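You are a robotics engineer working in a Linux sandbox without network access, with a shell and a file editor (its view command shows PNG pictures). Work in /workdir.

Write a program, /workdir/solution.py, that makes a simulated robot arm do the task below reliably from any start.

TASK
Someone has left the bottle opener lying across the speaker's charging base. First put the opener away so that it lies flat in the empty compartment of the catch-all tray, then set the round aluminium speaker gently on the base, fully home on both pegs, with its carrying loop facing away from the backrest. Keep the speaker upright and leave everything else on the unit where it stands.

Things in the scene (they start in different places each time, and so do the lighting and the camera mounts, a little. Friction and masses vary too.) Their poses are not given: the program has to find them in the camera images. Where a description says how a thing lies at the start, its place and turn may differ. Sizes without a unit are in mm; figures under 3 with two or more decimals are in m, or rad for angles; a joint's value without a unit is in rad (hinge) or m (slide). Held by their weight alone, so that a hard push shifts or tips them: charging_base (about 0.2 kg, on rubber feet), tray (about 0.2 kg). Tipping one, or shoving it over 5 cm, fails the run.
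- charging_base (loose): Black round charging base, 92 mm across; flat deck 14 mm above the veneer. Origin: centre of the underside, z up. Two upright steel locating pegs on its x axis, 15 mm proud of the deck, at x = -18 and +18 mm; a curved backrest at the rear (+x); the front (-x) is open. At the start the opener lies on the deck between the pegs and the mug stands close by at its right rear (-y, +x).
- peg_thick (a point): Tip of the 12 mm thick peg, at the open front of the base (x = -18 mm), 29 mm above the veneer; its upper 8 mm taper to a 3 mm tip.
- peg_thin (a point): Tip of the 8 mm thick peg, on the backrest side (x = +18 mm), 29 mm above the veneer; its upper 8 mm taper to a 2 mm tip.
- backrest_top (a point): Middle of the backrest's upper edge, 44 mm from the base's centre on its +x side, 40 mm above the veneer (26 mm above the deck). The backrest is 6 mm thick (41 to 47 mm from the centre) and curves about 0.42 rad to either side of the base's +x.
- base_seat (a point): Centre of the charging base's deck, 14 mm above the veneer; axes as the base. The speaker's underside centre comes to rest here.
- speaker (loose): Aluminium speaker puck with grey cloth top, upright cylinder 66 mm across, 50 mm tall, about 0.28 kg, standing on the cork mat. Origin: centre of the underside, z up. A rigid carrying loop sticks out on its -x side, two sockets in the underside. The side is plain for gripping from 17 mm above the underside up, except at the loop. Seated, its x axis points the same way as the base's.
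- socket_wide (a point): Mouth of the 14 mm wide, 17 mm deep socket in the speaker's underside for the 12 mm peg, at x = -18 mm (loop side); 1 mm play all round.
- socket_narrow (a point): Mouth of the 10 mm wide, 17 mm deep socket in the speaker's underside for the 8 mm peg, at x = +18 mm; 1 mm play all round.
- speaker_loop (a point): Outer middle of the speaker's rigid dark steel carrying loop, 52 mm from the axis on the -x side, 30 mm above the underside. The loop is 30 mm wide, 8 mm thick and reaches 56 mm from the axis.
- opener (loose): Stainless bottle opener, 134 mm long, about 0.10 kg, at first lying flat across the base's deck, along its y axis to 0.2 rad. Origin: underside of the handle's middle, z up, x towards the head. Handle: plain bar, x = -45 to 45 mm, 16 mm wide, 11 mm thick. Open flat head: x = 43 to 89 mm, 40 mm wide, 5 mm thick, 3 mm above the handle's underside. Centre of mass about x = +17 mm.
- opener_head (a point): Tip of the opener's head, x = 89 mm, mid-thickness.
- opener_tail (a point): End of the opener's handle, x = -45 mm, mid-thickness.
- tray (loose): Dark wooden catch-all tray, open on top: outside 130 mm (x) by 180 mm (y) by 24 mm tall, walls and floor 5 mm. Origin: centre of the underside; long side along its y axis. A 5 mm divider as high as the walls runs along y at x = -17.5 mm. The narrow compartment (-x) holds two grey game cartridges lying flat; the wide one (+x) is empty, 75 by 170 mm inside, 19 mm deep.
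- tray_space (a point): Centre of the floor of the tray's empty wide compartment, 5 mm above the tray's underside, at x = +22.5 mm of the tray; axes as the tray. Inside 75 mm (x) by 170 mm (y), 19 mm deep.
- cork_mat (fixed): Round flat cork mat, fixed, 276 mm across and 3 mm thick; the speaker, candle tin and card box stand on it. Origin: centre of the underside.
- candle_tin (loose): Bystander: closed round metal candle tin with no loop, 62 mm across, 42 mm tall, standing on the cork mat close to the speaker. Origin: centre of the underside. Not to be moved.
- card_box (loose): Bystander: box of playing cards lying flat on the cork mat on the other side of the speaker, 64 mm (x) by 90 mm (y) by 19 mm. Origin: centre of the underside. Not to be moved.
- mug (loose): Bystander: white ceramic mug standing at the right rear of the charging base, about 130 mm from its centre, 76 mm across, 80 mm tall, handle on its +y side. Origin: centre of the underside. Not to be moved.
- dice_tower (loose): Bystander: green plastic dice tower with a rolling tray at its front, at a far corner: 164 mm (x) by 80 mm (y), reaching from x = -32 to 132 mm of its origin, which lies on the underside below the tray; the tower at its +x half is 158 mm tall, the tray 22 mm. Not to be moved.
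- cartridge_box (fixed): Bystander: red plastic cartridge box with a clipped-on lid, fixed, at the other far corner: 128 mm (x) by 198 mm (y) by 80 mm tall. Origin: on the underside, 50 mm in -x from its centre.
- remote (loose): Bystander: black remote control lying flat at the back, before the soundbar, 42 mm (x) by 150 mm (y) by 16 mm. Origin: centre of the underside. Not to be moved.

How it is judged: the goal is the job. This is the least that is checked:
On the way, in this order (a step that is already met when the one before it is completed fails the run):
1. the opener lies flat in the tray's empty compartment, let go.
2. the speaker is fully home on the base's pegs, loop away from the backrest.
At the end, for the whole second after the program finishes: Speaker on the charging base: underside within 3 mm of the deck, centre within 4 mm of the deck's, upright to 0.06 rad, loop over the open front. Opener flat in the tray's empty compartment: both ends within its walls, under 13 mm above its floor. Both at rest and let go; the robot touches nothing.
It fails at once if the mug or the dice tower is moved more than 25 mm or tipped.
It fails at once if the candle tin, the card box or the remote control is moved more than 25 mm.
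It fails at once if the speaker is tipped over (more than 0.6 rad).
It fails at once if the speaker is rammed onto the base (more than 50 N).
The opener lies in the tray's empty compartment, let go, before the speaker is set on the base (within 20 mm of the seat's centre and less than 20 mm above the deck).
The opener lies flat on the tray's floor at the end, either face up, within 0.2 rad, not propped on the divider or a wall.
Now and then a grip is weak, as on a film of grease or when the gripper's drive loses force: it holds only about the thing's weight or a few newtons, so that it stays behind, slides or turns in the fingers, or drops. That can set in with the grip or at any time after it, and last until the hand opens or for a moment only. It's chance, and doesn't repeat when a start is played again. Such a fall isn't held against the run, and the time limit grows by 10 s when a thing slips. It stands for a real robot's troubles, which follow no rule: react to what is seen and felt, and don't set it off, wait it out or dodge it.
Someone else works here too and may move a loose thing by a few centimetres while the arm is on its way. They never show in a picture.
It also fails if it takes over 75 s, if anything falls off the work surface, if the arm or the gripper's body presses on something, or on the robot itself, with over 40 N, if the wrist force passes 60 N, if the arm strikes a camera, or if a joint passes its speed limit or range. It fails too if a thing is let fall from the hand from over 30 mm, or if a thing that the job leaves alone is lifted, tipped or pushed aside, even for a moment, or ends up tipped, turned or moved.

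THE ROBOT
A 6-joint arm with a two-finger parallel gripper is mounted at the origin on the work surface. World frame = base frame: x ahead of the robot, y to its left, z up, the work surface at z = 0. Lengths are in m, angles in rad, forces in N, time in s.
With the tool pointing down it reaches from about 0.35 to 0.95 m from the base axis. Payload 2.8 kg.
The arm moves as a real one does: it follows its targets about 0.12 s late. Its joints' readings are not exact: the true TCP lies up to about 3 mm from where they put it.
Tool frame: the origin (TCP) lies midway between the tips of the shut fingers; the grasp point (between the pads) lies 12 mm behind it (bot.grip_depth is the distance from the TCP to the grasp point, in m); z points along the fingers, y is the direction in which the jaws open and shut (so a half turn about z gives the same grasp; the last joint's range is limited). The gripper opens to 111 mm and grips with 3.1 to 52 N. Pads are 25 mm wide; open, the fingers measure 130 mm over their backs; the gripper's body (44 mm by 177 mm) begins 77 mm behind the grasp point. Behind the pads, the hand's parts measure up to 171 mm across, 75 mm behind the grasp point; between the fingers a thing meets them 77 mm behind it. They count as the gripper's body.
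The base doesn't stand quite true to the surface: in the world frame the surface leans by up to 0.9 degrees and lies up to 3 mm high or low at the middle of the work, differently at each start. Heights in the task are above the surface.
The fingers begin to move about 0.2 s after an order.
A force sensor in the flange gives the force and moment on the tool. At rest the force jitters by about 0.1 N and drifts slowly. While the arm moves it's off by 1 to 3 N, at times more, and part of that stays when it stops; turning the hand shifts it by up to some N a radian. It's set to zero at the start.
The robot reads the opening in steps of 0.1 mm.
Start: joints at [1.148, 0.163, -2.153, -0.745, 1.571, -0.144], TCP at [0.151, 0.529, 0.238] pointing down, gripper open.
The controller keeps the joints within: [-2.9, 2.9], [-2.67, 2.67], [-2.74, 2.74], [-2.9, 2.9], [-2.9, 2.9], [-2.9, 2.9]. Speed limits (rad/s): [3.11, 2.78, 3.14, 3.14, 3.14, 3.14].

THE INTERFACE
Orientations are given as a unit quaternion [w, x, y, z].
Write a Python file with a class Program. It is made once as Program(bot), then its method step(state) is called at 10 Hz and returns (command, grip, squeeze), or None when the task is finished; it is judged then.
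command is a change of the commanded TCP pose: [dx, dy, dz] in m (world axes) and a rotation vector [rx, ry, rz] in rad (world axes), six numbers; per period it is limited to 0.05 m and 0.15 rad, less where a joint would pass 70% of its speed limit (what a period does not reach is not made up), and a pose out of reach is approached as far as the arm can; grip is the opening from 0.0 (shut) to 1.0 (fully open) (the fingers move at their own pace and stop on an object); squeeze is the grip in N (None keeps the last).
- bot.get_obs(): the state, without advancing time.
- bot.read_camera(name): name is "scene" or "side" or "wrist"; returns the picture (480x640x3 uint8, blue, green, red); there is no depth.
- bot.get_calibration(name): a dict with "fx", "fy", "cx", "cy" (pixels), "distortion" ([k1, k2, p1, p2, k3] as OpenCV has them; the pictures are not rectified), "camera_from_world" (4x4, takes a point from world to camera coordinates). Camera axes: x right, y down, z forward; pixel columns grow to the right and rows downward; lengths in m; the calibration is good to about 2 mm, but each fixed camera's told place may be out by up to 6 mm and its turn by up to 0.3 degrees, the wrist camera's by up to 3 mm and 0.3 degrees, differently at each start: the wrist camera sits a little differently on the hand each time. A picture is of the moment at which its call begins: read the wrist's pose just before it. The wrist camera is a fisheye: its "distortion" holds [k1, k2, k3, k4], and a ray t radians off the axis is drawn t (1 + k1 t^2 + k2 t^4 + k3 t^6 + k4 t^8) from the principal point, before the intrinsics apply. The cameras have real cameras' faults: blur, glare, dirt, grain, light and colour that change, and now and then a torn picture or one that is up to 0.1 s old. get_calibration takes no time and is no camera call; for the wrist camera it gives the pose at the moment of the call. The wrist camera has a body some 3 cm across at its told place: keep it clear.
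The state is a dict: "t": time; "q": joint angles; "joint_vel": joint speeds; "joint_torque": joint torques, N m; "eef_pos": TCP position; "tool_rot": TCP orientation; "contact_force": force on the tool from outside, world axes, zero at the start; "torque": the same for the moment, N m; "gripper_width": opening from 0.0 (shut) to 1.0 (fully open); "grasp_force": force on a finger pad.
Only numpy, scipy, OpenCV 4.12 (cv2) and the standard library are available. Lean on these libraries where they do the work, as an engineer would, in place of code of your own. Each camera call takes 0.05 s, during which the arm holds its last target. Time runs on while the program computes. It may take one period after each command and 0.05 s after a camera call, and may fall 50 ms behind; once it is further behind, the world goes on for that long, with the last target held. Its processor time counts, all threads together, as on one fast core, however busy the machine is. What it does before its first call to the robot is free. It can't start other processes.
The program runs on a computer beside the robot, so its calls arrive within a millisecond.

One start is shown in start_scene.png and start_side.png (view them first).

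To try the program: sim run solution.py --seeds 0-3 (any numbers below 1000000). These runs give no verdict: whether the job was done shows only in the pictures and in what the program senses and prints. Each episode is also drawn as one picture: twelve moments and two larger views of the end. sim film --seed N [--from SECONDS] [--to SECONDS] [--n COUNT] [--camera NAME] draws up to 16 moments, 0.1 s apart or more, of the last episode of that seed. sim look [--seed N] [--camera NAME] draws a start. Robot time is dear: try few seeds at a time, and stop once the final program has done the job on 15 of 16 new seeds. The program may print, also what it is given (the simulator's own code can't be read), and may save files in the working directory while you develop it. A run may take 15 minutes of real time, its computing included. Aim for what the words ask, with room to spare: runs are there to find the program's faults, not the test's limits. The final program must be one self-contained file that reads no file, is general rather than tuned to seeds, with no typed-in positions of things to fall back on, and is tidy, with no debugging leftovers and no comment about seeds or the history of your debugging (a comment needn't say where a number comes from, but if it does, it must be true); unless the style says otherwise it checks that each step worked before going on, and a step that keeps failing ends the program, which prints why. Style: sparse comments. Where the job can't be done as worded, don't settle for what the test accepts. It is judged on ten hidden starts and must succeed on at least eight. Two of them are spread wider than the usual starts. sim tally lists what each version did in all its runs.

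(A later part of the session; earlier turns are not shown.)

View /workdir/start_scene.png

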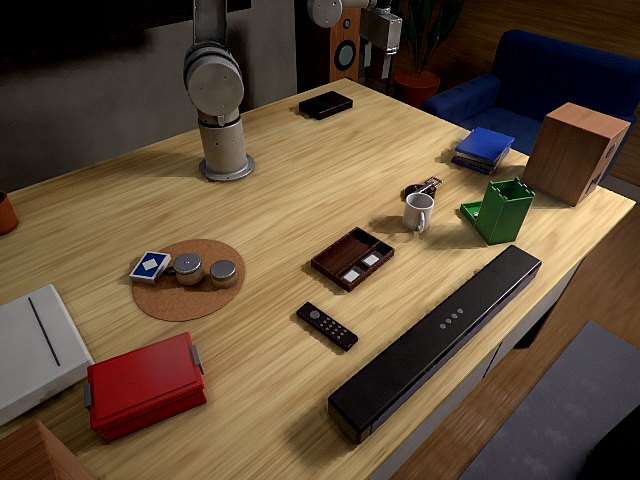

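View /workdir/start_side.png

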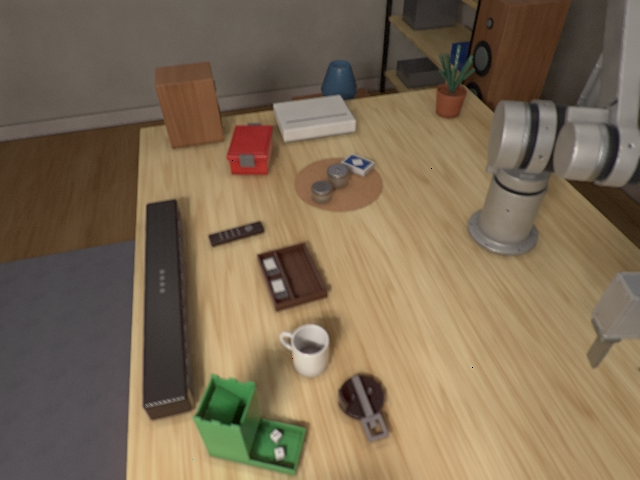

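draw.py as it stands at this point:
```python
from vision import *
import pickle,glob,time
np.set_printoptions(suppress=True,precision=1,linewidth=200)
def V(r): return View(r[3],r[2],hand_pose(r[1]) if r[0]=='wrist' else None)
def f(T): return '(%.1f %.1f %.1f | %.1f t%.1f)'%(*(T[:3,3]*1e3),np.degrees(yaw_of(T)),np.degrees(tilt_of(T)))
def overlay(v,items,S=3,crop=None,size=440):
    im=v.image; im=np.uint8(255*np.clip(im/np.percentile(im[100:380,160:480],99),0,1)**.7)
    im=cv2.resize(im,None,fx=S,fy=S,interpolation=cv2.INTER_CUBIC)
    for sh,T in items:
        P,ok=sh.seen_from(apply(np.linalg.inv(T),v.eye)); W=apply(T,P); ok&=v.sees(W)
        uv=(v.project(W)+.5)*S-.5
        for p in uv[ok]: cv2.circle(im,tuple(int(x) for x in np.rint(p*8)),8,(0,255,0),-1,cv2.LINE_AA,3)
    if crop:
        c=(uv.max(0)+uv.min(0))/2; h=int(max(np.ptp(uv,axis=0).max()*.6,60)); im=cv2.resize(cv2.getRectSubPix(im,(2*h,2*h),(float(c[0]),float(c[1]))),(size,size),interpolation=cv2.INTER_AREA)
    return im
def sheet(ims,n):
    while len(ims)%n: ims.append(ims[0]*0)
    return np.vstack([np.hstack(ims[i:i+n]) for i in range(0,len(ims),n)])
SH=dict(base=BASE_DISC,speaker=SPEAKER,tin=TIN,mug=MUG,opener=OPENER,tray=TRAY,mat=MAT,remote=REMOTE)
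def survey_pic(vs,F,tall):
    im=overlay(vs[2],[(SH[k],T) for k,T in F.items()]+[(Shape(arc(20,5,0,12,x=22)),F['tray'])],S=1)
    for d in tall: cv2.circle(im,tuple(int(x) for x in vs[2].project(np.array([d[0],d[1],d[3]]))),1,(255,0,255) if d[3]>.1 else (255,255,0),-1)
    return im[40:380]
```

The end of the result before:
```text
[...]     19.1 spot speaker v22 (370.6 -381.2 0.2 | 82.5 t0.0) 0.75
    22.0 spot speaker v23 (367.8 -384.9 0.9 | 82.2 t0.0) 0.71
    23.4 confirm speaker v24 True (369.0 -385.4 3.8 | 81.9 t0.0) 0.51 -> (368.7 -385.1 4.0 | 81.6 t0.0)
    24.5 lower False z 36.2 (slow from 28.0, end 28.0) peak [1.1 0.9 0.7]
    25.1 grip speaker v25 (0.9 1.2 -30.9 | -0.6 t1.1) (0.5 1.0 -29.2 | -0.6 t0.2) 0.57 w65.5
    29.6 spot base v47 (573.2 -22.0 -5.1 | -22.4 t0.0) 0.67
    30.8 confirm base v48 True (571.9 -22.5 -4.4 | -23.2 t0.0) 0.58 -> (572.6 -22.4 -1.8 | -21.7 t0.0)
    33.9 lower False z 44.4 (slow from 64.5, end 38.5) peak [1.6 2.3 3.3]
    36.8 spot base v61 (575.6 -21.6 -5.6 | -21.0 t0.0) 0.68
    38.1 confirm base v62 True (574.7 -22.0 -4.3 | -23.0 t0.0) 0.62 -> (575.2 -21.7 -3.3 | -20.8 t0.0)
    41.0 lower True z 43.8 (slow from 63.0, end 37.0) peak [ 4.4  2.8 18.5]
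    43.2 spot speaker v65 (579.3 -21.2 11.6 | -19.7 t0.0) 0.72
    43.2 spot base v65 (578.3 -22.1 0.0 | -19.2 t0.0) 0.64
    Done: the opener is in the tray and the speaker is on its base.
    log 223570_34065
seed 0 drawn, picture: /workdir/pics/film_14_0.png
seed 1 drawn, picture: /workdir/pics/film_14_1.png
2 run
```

```bash
cd /workdir; cat > st.py <<'E'
import pickle,sys,numpy as np,glob
np.set_printoptions(suppress=True,precision=1,linewidth=200,floatmode='fixed')
L=pickle.load(open(glob.glob('data/r%s*.pkl'%sys.argv[1])[0],'rb'))
for rg in sys.argv[2:]:
    a,b=map(float,rg.split('-'))
    for s,t in L['steps']:
        if a<=s['t']<=b: print('%.2f'%s['t'],t[:3]*1e3,(s['eef_pos']-t[:3])*1e3,'F',s['contact_force'],'M',s['torque']*100,'w%.1f g%.1f'%(s['gripper_width']*111,s['grasp_force']))
    for e in L['ev']:
        if a<=float(e.split()[0])<=b: print(e)
    print()
E
python3 st.py 223570 6.7-10.8 13.4-15.2 23.4-26.5 31.5-34.5 39.5-42
```

View /workdir/pics/film_14_1.png

```text
6.83 [576.7  -2.3  53.8] [-0.3  1.1  0.1] F [-0.1  0.5  0.1] M [0.5 0.8 0.5] w36.0 g0.0
6.92 [576.8  -2.6  53.8] [-0.1  1.5  0.2] F [ 0.2  0.6 -0.2] M [-0.7  0.1  0.3] w36.0 g0.0
7.03 [576.8  -2.6  47.8] [0.4 1.4 6.5] F [-0.0  0.3  0.2] M [ 0.0  1.6 -0.2] w36.0 g0.0
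7.12 [576.8  -2.6  41.8] [ 2.0  1.2 10.9] F [-0.8  0.0  1.5] M [-0.4 -1.6  0.7] w36.0 g0.0
7.22 [576.8  -2.6  35.8] [1.0 1.3 9.1] F [-0.2 -0.6 -0.2] M [ 0.5 -0.4  0.2] w36.0 g0.0
7.33 [576.8  -2.6  29.8] [-0.5  1.5  6.7] F [-0.7 -0.3  0.6] M [0.6 0.1 1.2] w36.0 g0.0
7.42 [576.8  -2.6  23.8] [-1.1  1.6  6.1] F [-1.0 -0.1  0.1] M [0.9 0.6 1.8] w36.0 g0.0
7.53 [576.8  -2.6  18.6] [-0.4  0.6  6.0] F [-1.0 -0.1  0.5] M [ 1.5 -1.3  1.3] w36.0 g0.0
7.62 [576.8  -2.6  17.4] [-0.5 -0.4  2.1] F [ 0.1  0.1 -0.5] M [-0.8 -0.6  0.1] w36.0 g0.0
7.72 [576.8  -2.6  16.2] [-0.8 -1.0  0.7] F [0.4 0.0 0.4] M [ 0.7 -0.3 -1.0] w36.0 g0.0
7.83 [576.8  -2.6  15.0] [ 0.1 -1.2  1.9] F [-0.1  0.5  1.1] M [ 0.9 -0.8  0.4] w36.0 g0.0
7.92 [576.8  -2.6  13.8] [ 0.6 -1.3  2.8] F [-0.3 -0.3  0.5] M [ 0.4 -1.3  0.5] w36.0 g0.0
8.03 [576.8  -2.6  12.6] [ 0.5 -1.3  2.6] F [0.1 0.1 0.6] M [-0.0 -0.4 -0.9] w36.0 g0.0
8.12 [576.8  -2.6  11.4] [ 0.7 -1.3  2.8] F [-12.3   1.9  24.8] M [ 53.2 304.0   6.2] w36.0 g12.0
8.22 [576.8  -2.6  14.2] [ 1.1 -1.3 -0.1] F [-14.4   3.2  30.1] M [ 85.0 354.7   3.8] w36.2 g14.5
8.32 [576.8  -2.6  15.2] [ 1.1 -1.3 -1.1] F [-14.1   3.5  30.1] M [ 83.9 353.1   3.6] w36.2 g14.5
8.43 [576.8  -2.6  15.2] [ 1.2 -1.3 -0.9] F [-9.9  2.9 20.1] M [ 70.7 241.6   0.9] w36.2 g9.7
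8.53 [576.8  -2.6  15.2] [ 1.2 -1.3 -0.9] F [-10.1   3.3  17.9] M [ 69.7 240.3   1.1] w36.2 g8.7
8.62 [576.8  -2.6  15.2] [ 1.2 -1.3 -0.9] F [-6.3  3.4 14.1] M [ 74.5 150.8  -8.1] w28.5 g6.6
8.72 [576.8  -2.6  15.2] [ 1.3 -1.4 -0.8] F [ 3.1 -1.9  5.9] M [-45.3 -78.4  26.4] w16.9 g24.4
8.82 [576.8  -2.6  15.2] [ 1.3 -1.4 -0.8] F [0.6 0.1 6.7] M [ -6.5 -12.1   4.2] w16.0 g25.8
8.93 [576.8  -2.6  15.2] [ 1.3 -1.4 -0.8] F [0.5 0.1 6.7] M [ -6.6 -12.2   4.8] w16.0 g25.8
9.23 [576.8  -2.6  17.5] [ 1.3 -1.4 -3.0] F [1.2 0.2 4.1] M [ -8.2 -22.0   4.5] w16.0 g25.4
9.33 [576.8  -2.6  23.0] [ 0.2 -1.3 -8.2] F [ 0.3  0.4 -1.5] M [ -5.0 -13.9   3.0] w15.8 g24.6
9.43 [576.8  -2.6  30.2] [ 1.0 -1.4 -9.6] F [-0.2 -0.1 -1.6] M [-0.9  2.0 -1.1] w15.8 g24.6
9.53 [576.8  -2.6  37.5] [ 3.1 -1.6 -6.8] F [-0.8  0.6 -1.3] M [-0.3 -0.9  1.4] w15.8 g24.6
9.63 [576.8  -2.6  43.0] [ 2.8 -1.6 -3.7] F [-0.9 -0.1 -0.9] M [-0.5  1.3  0.9] w15.8 g24.6
9.73 [576.8  -2.6  45.2] [ 2.2 -1.5  0.1] F [-0.3  0.3 -0.3] M [0.5 1.0 0.9] w15.8 g24.6
9.83 [576.8  -2.6  45.2] [ 1.6 -1.4  2.4] F [-0.8 -0.2 -0.8] M [-0.9  1.4  1.0] w15.8 g24.6
9.93 [576.8  -2.6  45.2] [ 0.8 -1.3  1.9] F [-0.9  0.2 -1.6] M [-1.7  2.4  1.9] w15.8 g24.6
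10.26 [576.7  -2.3  50.2] [ 0.0 -1.6 -3.7] F [ 0.1 -0.3 -0.8] M [-0.7 -2.1 -0.0] w15.8 g24.6
10.41 [573.5  10.0  58.2] [  1.4 -12.5  -9.6] F [ 0.4 -1.7 -1.4] M [-11.2  -3.0  -0.4] w15.8 g24.6
10.56 [565.1  39.2  63.9] [  7.4 -28.6  -5.7] F [ 0.3 -2.9 -1.5] M [-17.4  -6.4   0.1] w15.8 g24.6
10.71 [552.5  78.0  64.0] [ 11.5 -38.0  -0.0] F [ 0.1 -3.2  0.9] M [-16.1  -8.1  -0.1] w15.8 g24.6
6.7 confirm opener v4 True (571.4 -19.8 6.9 | 68.2 t0.0) 0.70 -> (570.5 -18.4 12.6 | 68.2 t0.0)
8.2 lower True z 14.2 (slow from 18.6, end 8.6) peak [14.6  2.6 30.3]
9.1 grip opener v5 (-17.5 1.6 -1.9 | 1.1 t0.3) (-17.7 1.6 -1.6 | 1.0 t1.1) 0.64 w16.0
10.1 .track opener v6 True False 0.6mm 0.017 0.64/0.64
10.3 .track opener v7 True False 1.4mm 0.021 0.64/0.64
10.5 .track opener v8 True False 1.4mm 0.018 0.64/0.64
10.6 .track opener v9 True False 1.7mm 0.020 0.67/0.64
10.8 .track opener v10 True False 1.0mm 0.015 0.67/0.64

13.41 [473.5 321.9  20.9] [-3.1 -1.6  5.6] F [-6.1 -0.4 -0.7] M [ 0.2  1.3 -2.1] w15.8 g24.6
13.51 [473.5 321.9  14.9] [-4.2 -2.1  5.1] F [-6.4  0.1 -0.2] M [-2.1  5.6 -1.5] w15.8 g24.6
13.61 [473.5 321.9  14.3] [-3.2 -1.6  0.2] F [-5.9 -0.2 -1.3] M [ 0.4  2.8 -1.4] w15.8 g24.6
13.71 [473.5 321.9  13.1] [-1.7 -0.9 -0.7] F [-6.1  0.4 -1.4] M [ 0.3  3.4 -0.9] w15.8 g24.6
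13.81 [473.5 321.9  11.9] [0.4 0.2 1.4] F [-5.3 -0.2 -1.4] M [ 0.4  2.3 -1.4] w15.8 g24.6
13.91 [473.5 321.9  10.7] [1.7 0.8 2.7] F [-6.2  0.2 -1.5] M [-0.3  4.4 -1.4] w15.8 g24.6
14.01 [473.5 321.9   9.5] [1.6 0.8 2.5] F [-5.7 -0.0 -1.1] M [-0.1  3.7 -1.5] w15.8 g24.6
14.11 [473.5 321.9   8.3] [1.3 0.6 2.1] F [-5.8 -0.1 -0.6] M [-0.6  3.1 -1.0] w15.8 g24.6
14.21 [473.5 321.9   7.1] [1.1 0.5 2.0] F [-5.5  0.4 -0.6] M [ 0.7  3.3 -0.9] w15.8 g24.6
14.31 [473.5 321.9   5.9] [1.0 0.5 2.1] F [-6.0  0.2 -0.7] M [-0.8  3.6 -1.8] w15.8 g24.6
14.41 [473.5 321.9   4.7] [0.9 0.4 2.1] F [-6.5  0.3 -0.8] M [ 0.0  3.5 -2.0] w15.8 g24.6
14.51 [473.5 321.9   3.5] [1.1 0.5 2.5] F [-7.9 -0.4  9.6] M [-27.8  55.0  -1.6] w15.8 g24.9
14.61 [473.5 321.9   6.1] [ 1.5  0.7 -0.0] F [-9.0 -1.1 14.8] M [-44.4  83.9   1.1] w15.8 g25.2
14.71 [473.5 321.9   6.1] [ 1.5  0.7 -0.0] F [-8.8 -1.1 14.8] M [-44.0  84.0   0.9] w15.8 g25.3
14.81 [473.5 321.9   6.1] [ 1.5  0.7 -0.0] F [-8.7 -1.2 14.7] M [-43.8  84.4   0.4] w15.8 g25.3
14.91 [473.5 321.9   6.1] [ 1.5  0.6 -0.1] F [-6.0 -0.0  5.8] M [-14.8   7.0   0.4] w23.3 g2.9
15.01 [473.5 321.9   6.1] [ 1.5  0.6 -0.1] F [-5.8 -0.3  5.7] M [-17.6   4.7  -1.0] w30.7 g2.9
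15.11 [473.5 321.9   9.2] [ 1.5  0.6 -3.2] F [-5.7 -0.7  5.6] M [-22.5   2.7   0.1] w31.8 g2.9
14.6 lower True z 6.0 (slow from 14.3, end -1.7) peak [ 3.2  1.7 15.5]

23.50 [ 368.2 -385.0   66.9] [25.3  1.1  8.6] F [0.8 1.0 0.4] M [ 2.1  0.1 -1.3] w82.0 g0.0
23.60 [ 368.7 -385.1   66.9] [25.1  1.4  8.6] F [1.1 1.0 0.3] M [ 2.2  0.1 -0.1] w82.0 g0.0
23.70 [ 368.7 -385.1   61.9] [25.3  1.4 13.4] F [1.7 0.8 0.5] M [-0.3 -2.9 -1.9] w82.0 g0.0
23.80 [ 368.7 -385.1   56.9] [24.1  2.6 15.2] F [1.7 0.4 0.5] M [ 2.4 -3.0 -1.2] w82.0 g0.0
23.90 [ 368.7 -385.1   51.9] [18.8  3.6 13.7] F [1.2 1.3 0.1] M [ 2.6 -1.1 -1.0] w82.0 g0.0
24.00 [ 368.7 -385.1   46.9] [12.8  2.5 12.8] F [1.2 1.9 0.1] M [ 2.5  0.9 -1.2] w82.0 g0.0
24.10 [ 368.7 -385.1   41.9] [ 8.1  0.7 13.0] F [0.0 0.4 0.4] M [0.7 1.8 0.0] w82.0 g0.0
24.20 [ 368.7 -385.1   36.9] [ 4.9 -0.5 13.4] F [1.0 1.1 0.7] M [ 1.4  1.1 -0.9] w82.0 g0.0
24.30 [ 368.7 -385.1   31.9] [ 2.9 -1.1 13.6] F [1.0 0.7 0.5] M [ 1.9 -0.3 -0.2] w82.0 g0.0
24.40 [ 368.7 -385.1   28.0] [ 1.7 -1.1 12.4] F [ 0.9  1.4 -0.5] M [ 1.2  0.6 -0.2] w82.0 g0.0
24.50 [ 368.7 -385.1   28.0] [ 0.8 -0.5  8.1] F [ 1.7  1.3 -0.3] M [ 1.9 -0.5 -1.5] w82.0 g0.0
24.60 [ 368.7 -385.1   28.0] [ 0.5 -0.3  6.9] F [1.3 1.0 0.2] M [ 2.2 -0.2 -1.6] w82.0 g0.0
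24.70 [ 368.7 -385.1   28.0] [ 0.6 -0.4  7.0] F [1.4 1.3 0.4] M [ 1.8 -0.9 -1.0] w82.0 g0.0
24.80 [ 368.7 -385.1   28.0] [ 0.6 -0.4  7.0] F [1.4 1.3 0.2] M [ 2.0 -1.8 -1.2] w74.3 g0.0
24.90 [ 368.7 -385.1   28.0] [ 0.6 -0.4  7.1] F [1.7 0.7 1.9] M [-9.8  9.0 -0.7] w65.5 g40.0
25.00 [ 368.7 -385.1   28.0] [ 0.6 -0.4  7.1] F [1.8 0.5 2.1] M [-8.8  3.9 -1.3] w65.5 g40.0
25.25 [ 368.7 -385.1   30.3] [ 0.7 -0.4  5.0] F [ 1.4  1.9 -2.9] M [10.0  4.3 -1.7] w65.5 g40.0
25.35 [ 368.7 -385.1   35.8] [ 1.4 -1.5  2.4] F [ 1.1  0.7 -2.6] M [-4.8 -2.7 -0.8] w65.5 g40.0
25.45 [ 368.7 -385.1   43.0] [ 1.0 -0.9 -0.1] F [ 1.0  0.9 -3.4] M [ 3.9  2.1 -0.4] w65.5 g40.0
25.55 [ 368.7 -385.1   50.3] [ 1.2 -1.2  0.7] F [ 1.2  0.4 -4.0] M [ 1.5  1.2 -1.0] w65.5 g40.0
25.65 [ 368.7 -385.1   55.8] [ 1.6 -1.8  3.5] F [ 0.7  1.2 -2.8] M [ 1.6 -0.0 -0.7] w65.5 g40.0
25.75 [ 368.7 -385.1   58.0] [ 1.8 -2.0  7.5] F [ 1.4  1.0 -2.5] M [ 2.5  0.7 -1.2] w65.5 g40.0
25.85 [ 368.7 -385.1   58.0] [ 1.7 -1.9 10.0] F [ 1.2  1.6 -2.5] M [ 1.3  0.1 -0.0] w65.5 g40.0
25.95 [ 368.7 -385.1   58.0] [ 1.4 -1.4  9.6] F [ 1.1  1.7 -2.6] M [ 2.8  2.1 -0.8] w65.5 g40.0
26.26 [ 368.7 -385.1   63.2] [ 1.0 -0.9  3.8] F [ 1.6  0.6 -2.6] M [-0.3 -2.9 -0.9] w65.5 g40.0
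26.41 [ 369.4 -385.0   77.5] [-0.9  0.6 -8.4] F [ 0.6 -0.3 -4.0] M [-1.4 -1.5 -1.4] w65.5 g40.0
23.4 confirm speaker v24 True (369.0 -385.4 3.8 | 81.9 t0.0) 0.51 -> (368.7 -385.1 4.0 | 81.6 t0.0)
24.5 lower False z 36.2 (slow from 28.0, end 28.0) peak [1.1 0.9 0.7]
25.1 grip speaker v25 (0.9 1.2 -30.9 | -0.6 t1.1) (0.5 1.0 -29.2 | -0.6 t0.2) 0.57 w65.5
26.1 .track speaker v26 True False 1.0mm 0.015 0.54/0.57
26.3 .track speaker v27 True False 0.6mm 0.007 0.57/0.57
26.5 .track speaker v28 True False 0.2mm 0.002 0.59/0.57

31.57 [572.6 -24.3  80.5] [ 3.1 -0.1  8.2] F [-8.4  1.8 -2.4] M [ 0.8  5.3 -5.8] w65.5 g40.0
31.67 [572.6 -24.3  80.5] [2.2 0.1 7.0] F [-8.2  2.2 -2.7] M [ 0.9  5.7 -5.2] w65.5 g40.0
31.77 [572.6 -24.3  74.5] [ 2.1  0.1 12.2] F [-8.1  1.9 -2.5] M [ 1.5  6.7 -5.7] w65.5 g40.0
31.87 [572.6 -24.3  68.5] [ 2.1  0.1 14.4] F [-8.3  2.0 -1.1] M [-0.5  3.4 -6.3] w65.5 g40.0
31.97 [572.6 -24.3  64.5] [ 0.5  0.4 10.6] F [-8.2  2.5 -2.1] M [ 0.3  4.3 -5.3] w65.5 g40.0
32.07 [572.6 -24.3  63.0] [-0.9  0.6  5.9] F [-7.9  1.7 -3.0] M [ 0.8  5.3 -5.8] w65.5 g40.0
32.17 [572.6 -24.3  61.5] [-0.9  0.7  5.5] F [-8.4  2.1 -2.3] M [ 1.0  5.0 -6.6] w65.5 g40.0
32.27 [572.6 -24.3  60.0] [-0.2 -0.0  7.1] F [-8.3  1.4 -1.8] M [-0.1  4.0 -6.9] w65.5 g40.0
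32.37 [572.6 -24.3  58.5] [-0.1 -0.8  7.7] F [-8.0  2.3 -2.2] M [ 0.2  4.5 -5.0] w65.5 g40.0
32.47 [572.6 -24.3  57.0] [-0.2 -1.1  7.4] F [-8.3  2.1 -1.5] M [ 0.4  3.3 -5.8] w65.5 g40.0
32.57 [572.6 -24.3  55.5] [-0.4 -1.0  7.0] F [-8.4  1.8 -2.4] M [ 1.2  4.5 -5.4] w65.5 g40.0
32.67 [572.6 -24.3  54.0] [-0.5 -1.0  6.8] F [-8.1  1.9 -2.0] M [ 0.6  4.1 -5.0] w65.5 g40.0
32.77 [572.6 -24.3  52.5] [-0.6 -1.0  6.8] F [-8.8  2.1 -1.7] M [ 0.1  3.7 -6.4] w65.5 g40.0
32.87 [572.6 -24.3  51.0] [-0.7 -1.0  6.7] F [-7.8  2.0 -1.9] M [-0.2  4.1 -6.0] w65.5 g40.0
32.97 [572.6 -24.3  49.5] [-0.8 -1.0  6.5] F [-8.2  2.0 -1.2] M [ 0.5  3.4 -5.9] w65.5 g40.0
33.07 [572.6 -24.3  48.0] [-1.0 -0.9  6.4] F [-8.6  2.1 -1.6] M [ 0.1  3.9 -6.1] w65.5 g40.0
33.17 [572.6 -24.3  46.5] [-1.2 -0.9  6.2] F [-8.4  2.1 -1.9] M [-0.2  4.4 -6.3] w65.5 g40.0
33.27 [572.6 -24.3  45.0] [-0.4 -1.0  6.5] F [-8.5  2.4 -1.2] M [13.5 24.5 -5.9] w65.5 g40.0
33.37 [572.6 -24.3  43.5] [ 0.4 -1.2  6.8] F [-9.2  2.1 -1.7] M [11.3 27.4 -7.3] w65.5 g40.0
33.47 [572.6 -24.3  42.0] [ 0.7 -1.2  6.9] F [-9.3  2.3 -2.1] M [ 4.1 27.1 -6.7] w65.5 g40.0
33.57 [572.6 -24.3  40.5] [ 0.9 -0.9  7.1] F [-9.8  1.7 -1.9] M [-6.8 27.1 -7.8] w65.5 g40.0
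33.67 [572.6 -24.3  39.0] [1.0 0.1 7.2] F [-8.9  1.2 -2.5] M [-14.6  20.8  -8.4] w65.5 g40.0
33.77 [572.6 -24.3  38.5] [1.0 0.8 6.4] F [-7.6  1.1 -2.4] M [-19.8  14.2  -6.8] w65.5 g40.0
33.87 [572.6 -24.3  38.5] [1.2 0.9 5.9] F [-9.0 -0.1  0.6] M [-52.3  31.8  -7.0] w65.5 g40.0
34.12 [572.6 -24.3  40.0] [1.2 1.1 4.4] F [-8.5 -0.0  0.9] M [-50.0  22.4  -6.7] w65.5 g40.0
34.22 [572.6 -24.3  43.8] [1.2 1.1 0.6] F [-8.4 -0.2 -0.0] M [-46.7  20.9  -6.9] w65.5 g40.0
34.32 [572.6 -24.3  49.4] [ 0.7  1.4 -3.5] F [-8.4  0.1 -3.2] M [-20.3   4.2  -8.2] w65.5 g40.0
34.42 [572.6 -24.3  56.0] [ 1.1  1.4 -3.7] F [-8.6  2.5 -3.7] M [ 2.7  6.4 -4.4] w65.5 g40.0
33.9 lower False z 44.4 (slow from 64.5, end 38.5) peak [1.6 2.3 3.3]
34.0 .track speaker v50 True False 2.9mm 0.031 0.54/0.57

39.55 [575.3 -23.5  57.0] [-0.9 -1.1  6.7] F [-8.1  2.1 -1.5] M [ 0.8  4.5 -5.9] w65.5 g40.0
39.65 [575.3 -23.5  55.5] [-1.2 -1.0  6.2] F [-7.5  2.3 -2.1] M [ 0.4  4.4 -4.2] w65.5 g40.0
39.75 [575.3 -23.5  54.0] [-1.5 -0.9  5.6] F [-7.8  2.1 -2.5] M [ 0.4  5.1 -5.0] w65.5 g40.0
39.85 [575.3 -23.5  52.5] [-1.8 -0.9  5.1] F [-8.8  1.9 -2.6] M [ 0.1  5.5 -6.6] w65.5 g40.0
39.95 [575.3 -23.5  51.0] [-2.0 -0.8  4.9] F [-8.0  1.3 -2.1] M [ 1.0  4.1 -5.9] w65.5 g40.0
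40.05 [575.3 -23.5  49.5] [-2.3 -0.8  4.5] F [-7.8  1.4 -2.1] M [ 0.1  3.7 -4.6] w65.5 g40.0
40.15 [575.3 -23.5  48.0] [-2.6 -0.7  4.1] F [-8.2  2.5 -2.3] M [ 1.7  7.5 -4.1] w65.5 g40.0
40.25 [575.3 -23.5  46.5] [-1.1 -1.0  4.7] F [-8.2  2.5 -1.7] M [ 0.5  4.8 -5.2] w65.5 g40.0
40.35 [575.3 -23.5  45.0] [ 0.0 -1.2  5.0] F [-9.6  2.3 -2.0] M [ 8.1 26.8 -6.3] w65.5 g40.0
40.45 [575.3 -23.5  43.5] [ 0.6 -1.3  5.3] F [-9.4  2.4 -1.9] M [ 4.1 27.3 -5.4] w65.5 g40.0
40.55 [575.3 -23.5  42.0] [ 1.0 -1.2  5.4] F [-8.8  1.6 -2.0] M [-2.8 27.0 -5.7] w65.5 g40.0
40.65 [575.3 -23.5  40.5] [ 1.1 -0.2  5.6] F [-8.3  1.3 -1.5] M [-14.9  19.1  -6.8] w65.5 g40.0
40.75 [575.3 -23.5  39.0] [1.2 0.6 5.7] F [-8.6  1.0 -2.3] M [-17.7  16.1  -6.7] w65.5 g40.0
40.85 [575.3 -23.5  37.5] [1.8 0.5 6.6] F [-10.4  -1.1   9.4] M [-91.0  81.2  -5.7] w65.5 g40.0
40.95 [575.3 -23.5  44.1] [ 2.2  0.4 -0.2] F [-11.8  -0.4  16.0] M [-80.0 130.3  -8.9] w65.5 g40.0
41.20 [575.3 -23.5  44.1] [1.6 0.7 2.4] F [-7.5  1.7 -2.0] M [ 0.6  5.0 -6.0] w65.5 g40.0
41.30 [575.3 -23.5  44.1] [1.7 0.6 3.4] F [-7.8  2.4 -2.0] M [ 0.5  5.4 -3.9] w65.5 g40.0
41.40 [575.3 -23.5  44.1] [2.0 0.6 4.3] F [-8.7  1.9  0.3] M [ 1.1  4.1 -6.3] w73.0 g0.0
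41.50 [575.3 -23.5  44.1] [2.0 0.8 4.6] F [-8.2  2.1  0.3] M [ 0.3  4.6 -5.5] w82.3 g0.0
41.60 [575.3 -23.5  47.0] [1.8 1.3 1.7] F [-7.9  2.1 -0.2] M [ 1.0  4.5 -5.8] w83.8 g0.0
41.70 [575.3 -23.5  54.4] [ 1.4  1.4 -3.7] F [-8.6  2.1 -0.7] M [ 1.2  4.8 -6.2] w84.0 g0.0
41.80 [575.3 -23.5  64.1] [ 1.6  1.4 -6.6] F [-8.2  1.1 -0.5] M [ 1.1  4.6 -6.9] w84.0 g0.0
41.90 [575.3 -23.5  73.7] [ 2.5  1.4 -5.5] F [-7.7  2.5 -0.4] M [ 2.4  4.2 -4.5] w84.0 g0.0
42.00 [575.3 -23.5  81.1] [ 2.4  1.4 -2.2] F [-7.7  2.7  0.4] M [ 1.8  4.7 -4.1] w84.0 g0.0
41.0 lower True z 43.8 (slow from 63.0, end 37.0) peak [ 4.4  2.8 18.5]
41.1 .track speaker v64 True False 4.1mm 0.010 0.53/0.57
```

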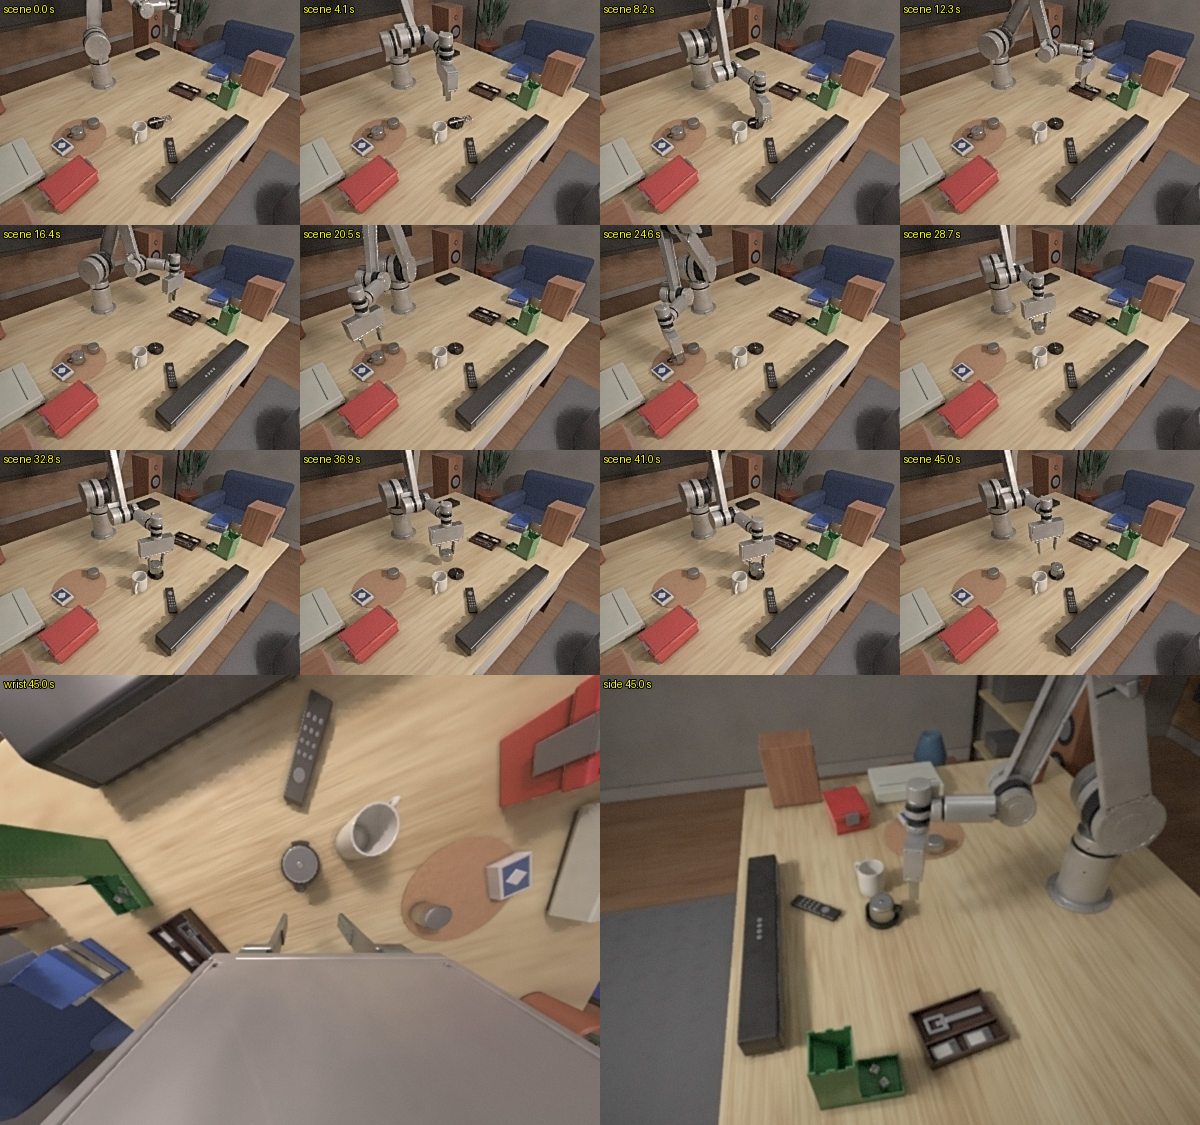

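```bash
cd /workdir; sed -i "s/'w%.1f g%.1f'%/np.round(s['q'],2).tolist(),'w%.1f g%.1f'%/" st.py; python3 st.py 223570 16.8-23.3 | cut -c1-60,88-160
cat > show.py <<'E'
from draw import *
import sys
def load(tag):
    fn=sorted(glob.glob('data/r%s*.pkl'%tag))[-1]; return pickle.load(open(fn,'rb'))
def getv(L,i): x=L['views'][i]; return View(*x[:4])
SH2=dict(base=BASE,speaker=SPEAKER,opener=OPENER,tray=TRAY,hopener=OPENER,hspeaker=SPEAKER_TOP)
if __name__=='__main__':
    L=load(sys.argv[1]); ims=[]; ids=[int(x) for x in sys.argv[2:]]
    for n,i,T,s,g,r in L['fits']:
        if (ids and i in ids) or (not ids and n[0]!='h'):
            im=overlay(getv(L,i),[(SH2[n],T)],crop=1,size=380); cv2.putText(im,'%s v%d %.2f'%(n,i,s),(5,20),0,.6,(0,255,255),2); ims.append(im)
    cv2.imwrite('v.png',sheet(ims,5))
E
python3 show.py 223570 3 4 12 20 21 23 24 30 40 47 48 49 50 62 64 65
```

View /workdir/v.png

```text
16.98 [397.8 284.7 105.0] [-1.3  7.3  0.5] F [-6.2 -0.3  0.8 0.43, -2.44, -1.3, 1.57, 0.34] w32.0 g0.0
17.08 [399.2 264.3 105.0] [-4.0 22.1 -1.2] F [-6.1  1.3 -0.3 0.43, -2.45, -1.31, 1.57, 0.34] w32.0 g0.0
17.18 [399.8 230.7 105.0] [-4.3 36.2 -3.8] F [-6.2  2.7 -1.0 0.43, -2.48, -1.33, 1.57, 0.33] w39.6 g0.0
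17.28 [397.1 186.4 105.0] [-1.0 48.7 -4.1] F [-5.4  0.9 -0.5 0.41, -2.53, -1.36, 1.57, 0.31] w51.3 g0.0
17.38 [391.0 141.2 105.0] [ 3.6 52.1 -3.4] F [-6.8  0.4 -1.9 0.39, -2.59, -1.4, 1.57, 0.29] w63.5 g0.0
17.48 [382.1  96.5 105.0] [ 7.5 51.9 -2.6] F [-5.6  1.1 -0.9 0.38, -2.65, -1.45, 1.57, 0.26] w75.9 g0.0
17.58 [371.7  52.4 105.0] [10.4 51.6 -2.7] F [-7.5  1.5 -0.1 0.36, -2.71, -1.49, 1.57, 0.24] w81.2 g0.0
17.68 [361.5   8.6 105.0] [19.1 52.6 -0.2] F [-8.5  1.7  0.3, 0.34, -2.74, -1.49, 1.57, 0.22] w82.0 g0.0
17.78 [352.5 -35.0 105.0] [30.1 52.7  4.6] F [-6.9  2.8  0.2, 0.31, -2.74, -1.47, 1.57, 0.2] w82.0 g0.0
17.88 [345.7 -78.7 105.0] [35.6 52.0  8.6] F [-6.4  3.4  1.1, 0.29, -2.74, -1.45, 1.57, 0.17] w82.0 g0.0
17.98 [ 340.8 -122.7  105.0] [34.3 52.1  9.2] F [-8.7  2.8 -.39, 0.28, -2.74, -1.44, 1.57, 0.15] w82.0 g0.0
18.08 [ 336.4 -166.9  105.0] [29.5 54.4  8.1] F [-8.0  4.1 -.5, 0.28, -2.73, -1.43, 1.57, 0.12] w82.0 g0.0
18.18 [ 331.2 -211.3  105.0] [30.7 54.6  9.0] F [-8.0  4.4  .61, 0.29, -2.7, -1.4, 1.57, 0.1] w82.0 g0.0
18.28 [ 323.7 -255.2  105.0] [33.5 54.3  9.1] F [-8.0  5.0  .7, 0.3, -2.66, -1.38, 1.57, 0.07] w82.0 g0.0
18.38 [ 314.5 -291.7  105.0] [35.6 47.7  8.8] F [-8.1  3.8  .79, 0.32, -2.61, -1.35, 1.57, 0.05] w82.0 g0.0
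18.48 [ 307.0 -315.5  105.0] [34.3 34.6  8.4] F [-9.1  4.2  [-0.87, 0.34, -2.57, -1.32, 1.57, 0.03] w82.0 g0.0
18.58 [ 303.0 -326.7  105.0] [30.3 20.4  7.9] F [-9.1  4.5 -.92, 0.35, -2.54, -1.3, 1.56, 0.01] w82.0 g0.0
18.68 [ 302.6 -327.8  105.0] [26.0  8.3  7.6] F [-8.9  4.1 -[-0.94, 0.36, -2.52, -1.29, 1.56, 0.01] w82.0 g0.0
18.78 [ 302.6 -327.8  105.0] [25.2  4.2  7.8] F [-9.1  5.4 -[-0.95, 0.36, -2.51, -1.28, 1.56, 0.0] w82.0 g0.0
18.88 [ 302.6 -327.8  105.0] [25.6  3.2  8.1] F [-8.4  4.8  [-0.95, 0.36, -2.51, -1.28, 1.56, 0.0] w82.0 g0.0
18.98 [ 302.6 -327.8  105.0] [25.9  2.8  8.3] F [-8.5  4.6  [-0.95, 0.36, -2.51, -1.28, 1.56, 0.0] w82.0 g0.0
19.38 [ 303.1 -328.6  105.0] [25.1  2.0  8.6] F [-8.0  4.9 -.95, 0.36, -2.51, -1.28, 1.56, -0.0] w82.0 g0.0
19.48 [ 304.4 -331.0  105.0] [24.2  3.3  8.6] F [-8.7  4.2 -[-0.95, 0.36, -2.5, -1.28, 1.56, -0.02] w82.0 g0.0
19.58 [ 306.6 -334.9  105.0] [23.2  5.1  8.5] F [-9.0  4.4 -[-0.95, 0.36, -2.5, -1.27, 1.56, -0.08] w82.0 g0.0
19.68 [ 309.6 -340.1  105.0] [22.3  6.6  8.5] F [-10.5   3.64] [-0.95, 0.37, -2.49, -1.27, 1.56, -0.16] w82.0 g0.0
19.78 [ 312.7 -345.7  105.0] [22.1  7.2  8.5] F [-8.0  2.3  .95, 0.38, -2.47, -1.26, 1.56, -0.27] w82.0 g0.0
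19.88 [ 315.9 -351.3  105.0] [21.9  7.4  8.4] F [-8.6  3.0  .95, 0.38, -2.46, -1.25, 1.56, -0.39] w82.0 g0.0
19.98 [ 319.2 -357.2  105.0] [21.8  7.6  8.4] F [-9.1  2.9 -.95, 0.39, -2.44, -1.25, 1.55, -0.51] w82.0 g0.0
20.08 [ 322.6 -363.2  105.0] [21.6  7.9  8.4] F [-8.8  2.3  .95, 0.4, -2.42, -1.24, 1.55, -0.64] w82.0 g0.0
20.18 [ 326.2 -369.5  105.0] [21.5  8.1  8.4] F [-7.5  1.2  .95, 0.41, -2.4, -1.23, 1.55, -0.76] w82.0 g0.0
20.28 [ 329.9 -376.1  105.0] [21.3  8.4  8.4] F [-7.3  1.7 -.96, 0.42, -2.39, -1.23, 1.55, -0.88] w82.0 g0.0
20.38 [ 333.9 -383.0  105.0] [21.1  8.8  8.4] F [-4.8  0.1  .96, 0.43, -2.37, -1.22, 1.55, -1.01] w82.0 g0.0
20.48 [ 338.0 -390.1  105.0] [20.9  9.1  8.4] F [-5.9  0.1 -.96, 0.44, -2.35, -1.21, 1.55, -1.13] w82.0 g0.0
20.58 [ 342.3 -397.5  105.0] [20.7  9.4  8.4] F [-5.1 -1.2  .96, 0.45, -2.32, -1.2, 1.55, -1.26] w82.0 g0.0
20.68 [ 346.8 -405.2  105.0] [20.4  9.7  8.4] F [-5.9 -0.7  .96, 0.46, -2.3, -1.2, 1.55, -1.38] w82.0 g0.0
20.78 [ 351.4 -413.2  105.0] [20.1  9.9  8.4] F [-3.4 -1.4  .96, 0.47, -2.28, -1.19, 1.55, -1.5] w82.0 g0.0
20.88 [ 356.2 -421.4  105.0] [19.8 10.1  8.4] F [-4.2 -1.3 -, 0.48, -2.25, -1.18, 1.55, -1.63] w82.0 g0.0
20.98 [ 361.1 -429.8  105.0] [19.5 10.2  8.4] F [-2.0 -0.5 -, 0.5, -2.23, -1.16, 1.55, -1.75] w82.0 g0.0
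21.08 [ 366.0 -438.5  105.0] [19.1 10.3  8.4] F [-2.0 -0.5 -.97, 0.51, -2.2, -1.15, 1.55, -1.88] w82.0 g0.0
21.18 [ 371.1 -447.3  105.0] [18.9 10.4  8.3] F [-1.1  0.2 -.97, 0.52, -2.17, -1.14, 1.55, -2.0] w82.0 g0.0
21.28 [ 375.9 -455.9  105.0] [19.0 10.3  8.3] F [ 0.1  0.5 -.97, 0.53, -2.15, -1.13, 1.55, -2.12] w82.0 g0.0
21.38 [ 379.6 -462.3  105.0] [20.2  8.3  8.2] F [0.1 0.0 0.3, 0.55, -2.12, -1.11, 1.56, -2.24] w82.0 g0.0
21.48 [ 381.7 -466.2  105.0] [21.6  5.7  7.9] F [ 0.1  1.0 -.98, 0.56, -2.1, -1.1, 1.56, -2.33] w82.0 g0.0
21.58 [ 382.5 -467.5  105.0] [23.2  2.8  7.7] F [1.1 0.8 0.0, 0.56, -2.08, -1.09, 1.56, -2.39] w82.0 g0.0
21.68 [ 382.5 -467.5  105.0] [24.3  1.2  7.7] F [0.6 1.0 0.5, 0.57, -2.08, -1.09, 1.56, -2.41] w82.0 g0.0
21.78 [ 382.5 -467.5  105.0] [24.8  1.1  7.8] F [ 1.0  1.6 -.98, 0.57, -2.08, -1.09, 1.56, -2.42] w82.0 g0.0
21.88 [ 382.5 -467.5  105.0] [25.0  1.2  7.8] F [0.8 1.7 0.2, 0.57, -2.08, -1.09, 1.56, -2.42] w82.0 g0.0
22.25 [ 381.8 -463.9  103.4] [25.9 -2.3  9.6] F [ 0.7  1.4 -.98, 0.57, -2.08, -1.09, 1.56, -2.42] w82.0 g0.0
22.35 [ 380.2 -454.6   99.0] [ 27.0 -10.8  13.3] F [1.0 0.4 .98, 0.57, -2.08, -1.09, 1.56, -2.42] w82.0 g0.0
22.45 [ 377.8 -441.4   92.9] [ 25.8 -17.0  15.6] F [ 0.9 -0.[-0.98, 0.57, -2.11, -1.12, 1.56, -2.41] w82.0 g0.0
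22.55 [ 375.1 -426.2   85.9] [ 25.8 -19.1  16.9] F [ 1.0  0.[-0.97, 0.57, -2.14, -1.16, 1.56, -2.4] w82.0 g0.0
22.65 [ 372.4 -411.1   78.9] [ 26.4 -19.8  18.0] F [0.7 0.1 .96, 0.57, -2.18, -1.2, 1.56, -2.39] w82.0 g0.0
22.75 [ 370.1 -397.8   72.8] [ 26.3 -17.9  17.1] F [1.7 0.5 .94, 0.57, -2.22, -1.24, 1.56, -2.38] w82.0 g0.0
22.85 [ 368.4 -388.5   68.5] [ 25.7 -13.8  14.8] F [ 1.2  1.[-0.93, 0.58, -2.25, -1.28, 1.56, -2.36] w82.0 g0.0
22.95 [ 367.8 -384.9   66.9] [24.7 -7.4 11.6] F [1.1 2.0 1.1, 0.59, -2.28, -1.31, 1.56, -2.36] w82.0 g0.0
23.05 [ 367.8 -384.9   66.9] [24.5 -1.9  9.0] F [ 0.3  2.1 -.92, 0.59, -2.29, -1.33, 1.56, -2.35] w82.0 g0.0
23.15 [ 367.8 -384.9   66.9] [25.0 -0.2  8.6] F [0.6 1.0 0.4, 0.59, -2.29, -1.33, 1.56, -2.35] w82.0 g0.0
23.25 [ 367.8 -384.9   66.9] [25.4  0.2  8.7] F [1.1 0.7 0.3, 0.59, -2.29, -1.34, 1.56, -2.35] w82.0 g0.0
16.8 spot opener v21 (457.6 321.5 0.9 | 8.0 t0.0) 0.63
16.8 spot tray v21 (477.4 346.9 -3.2 | -81.1 t0.0) 0.68
19.1 spot speaker v22 (370.6 -381.2 0.2 | 82.5 t0.0) 0.75
22.0 spot speaker v23 (367.8 -384.9 0.9 | 82.2 t0.0) 0.71
```

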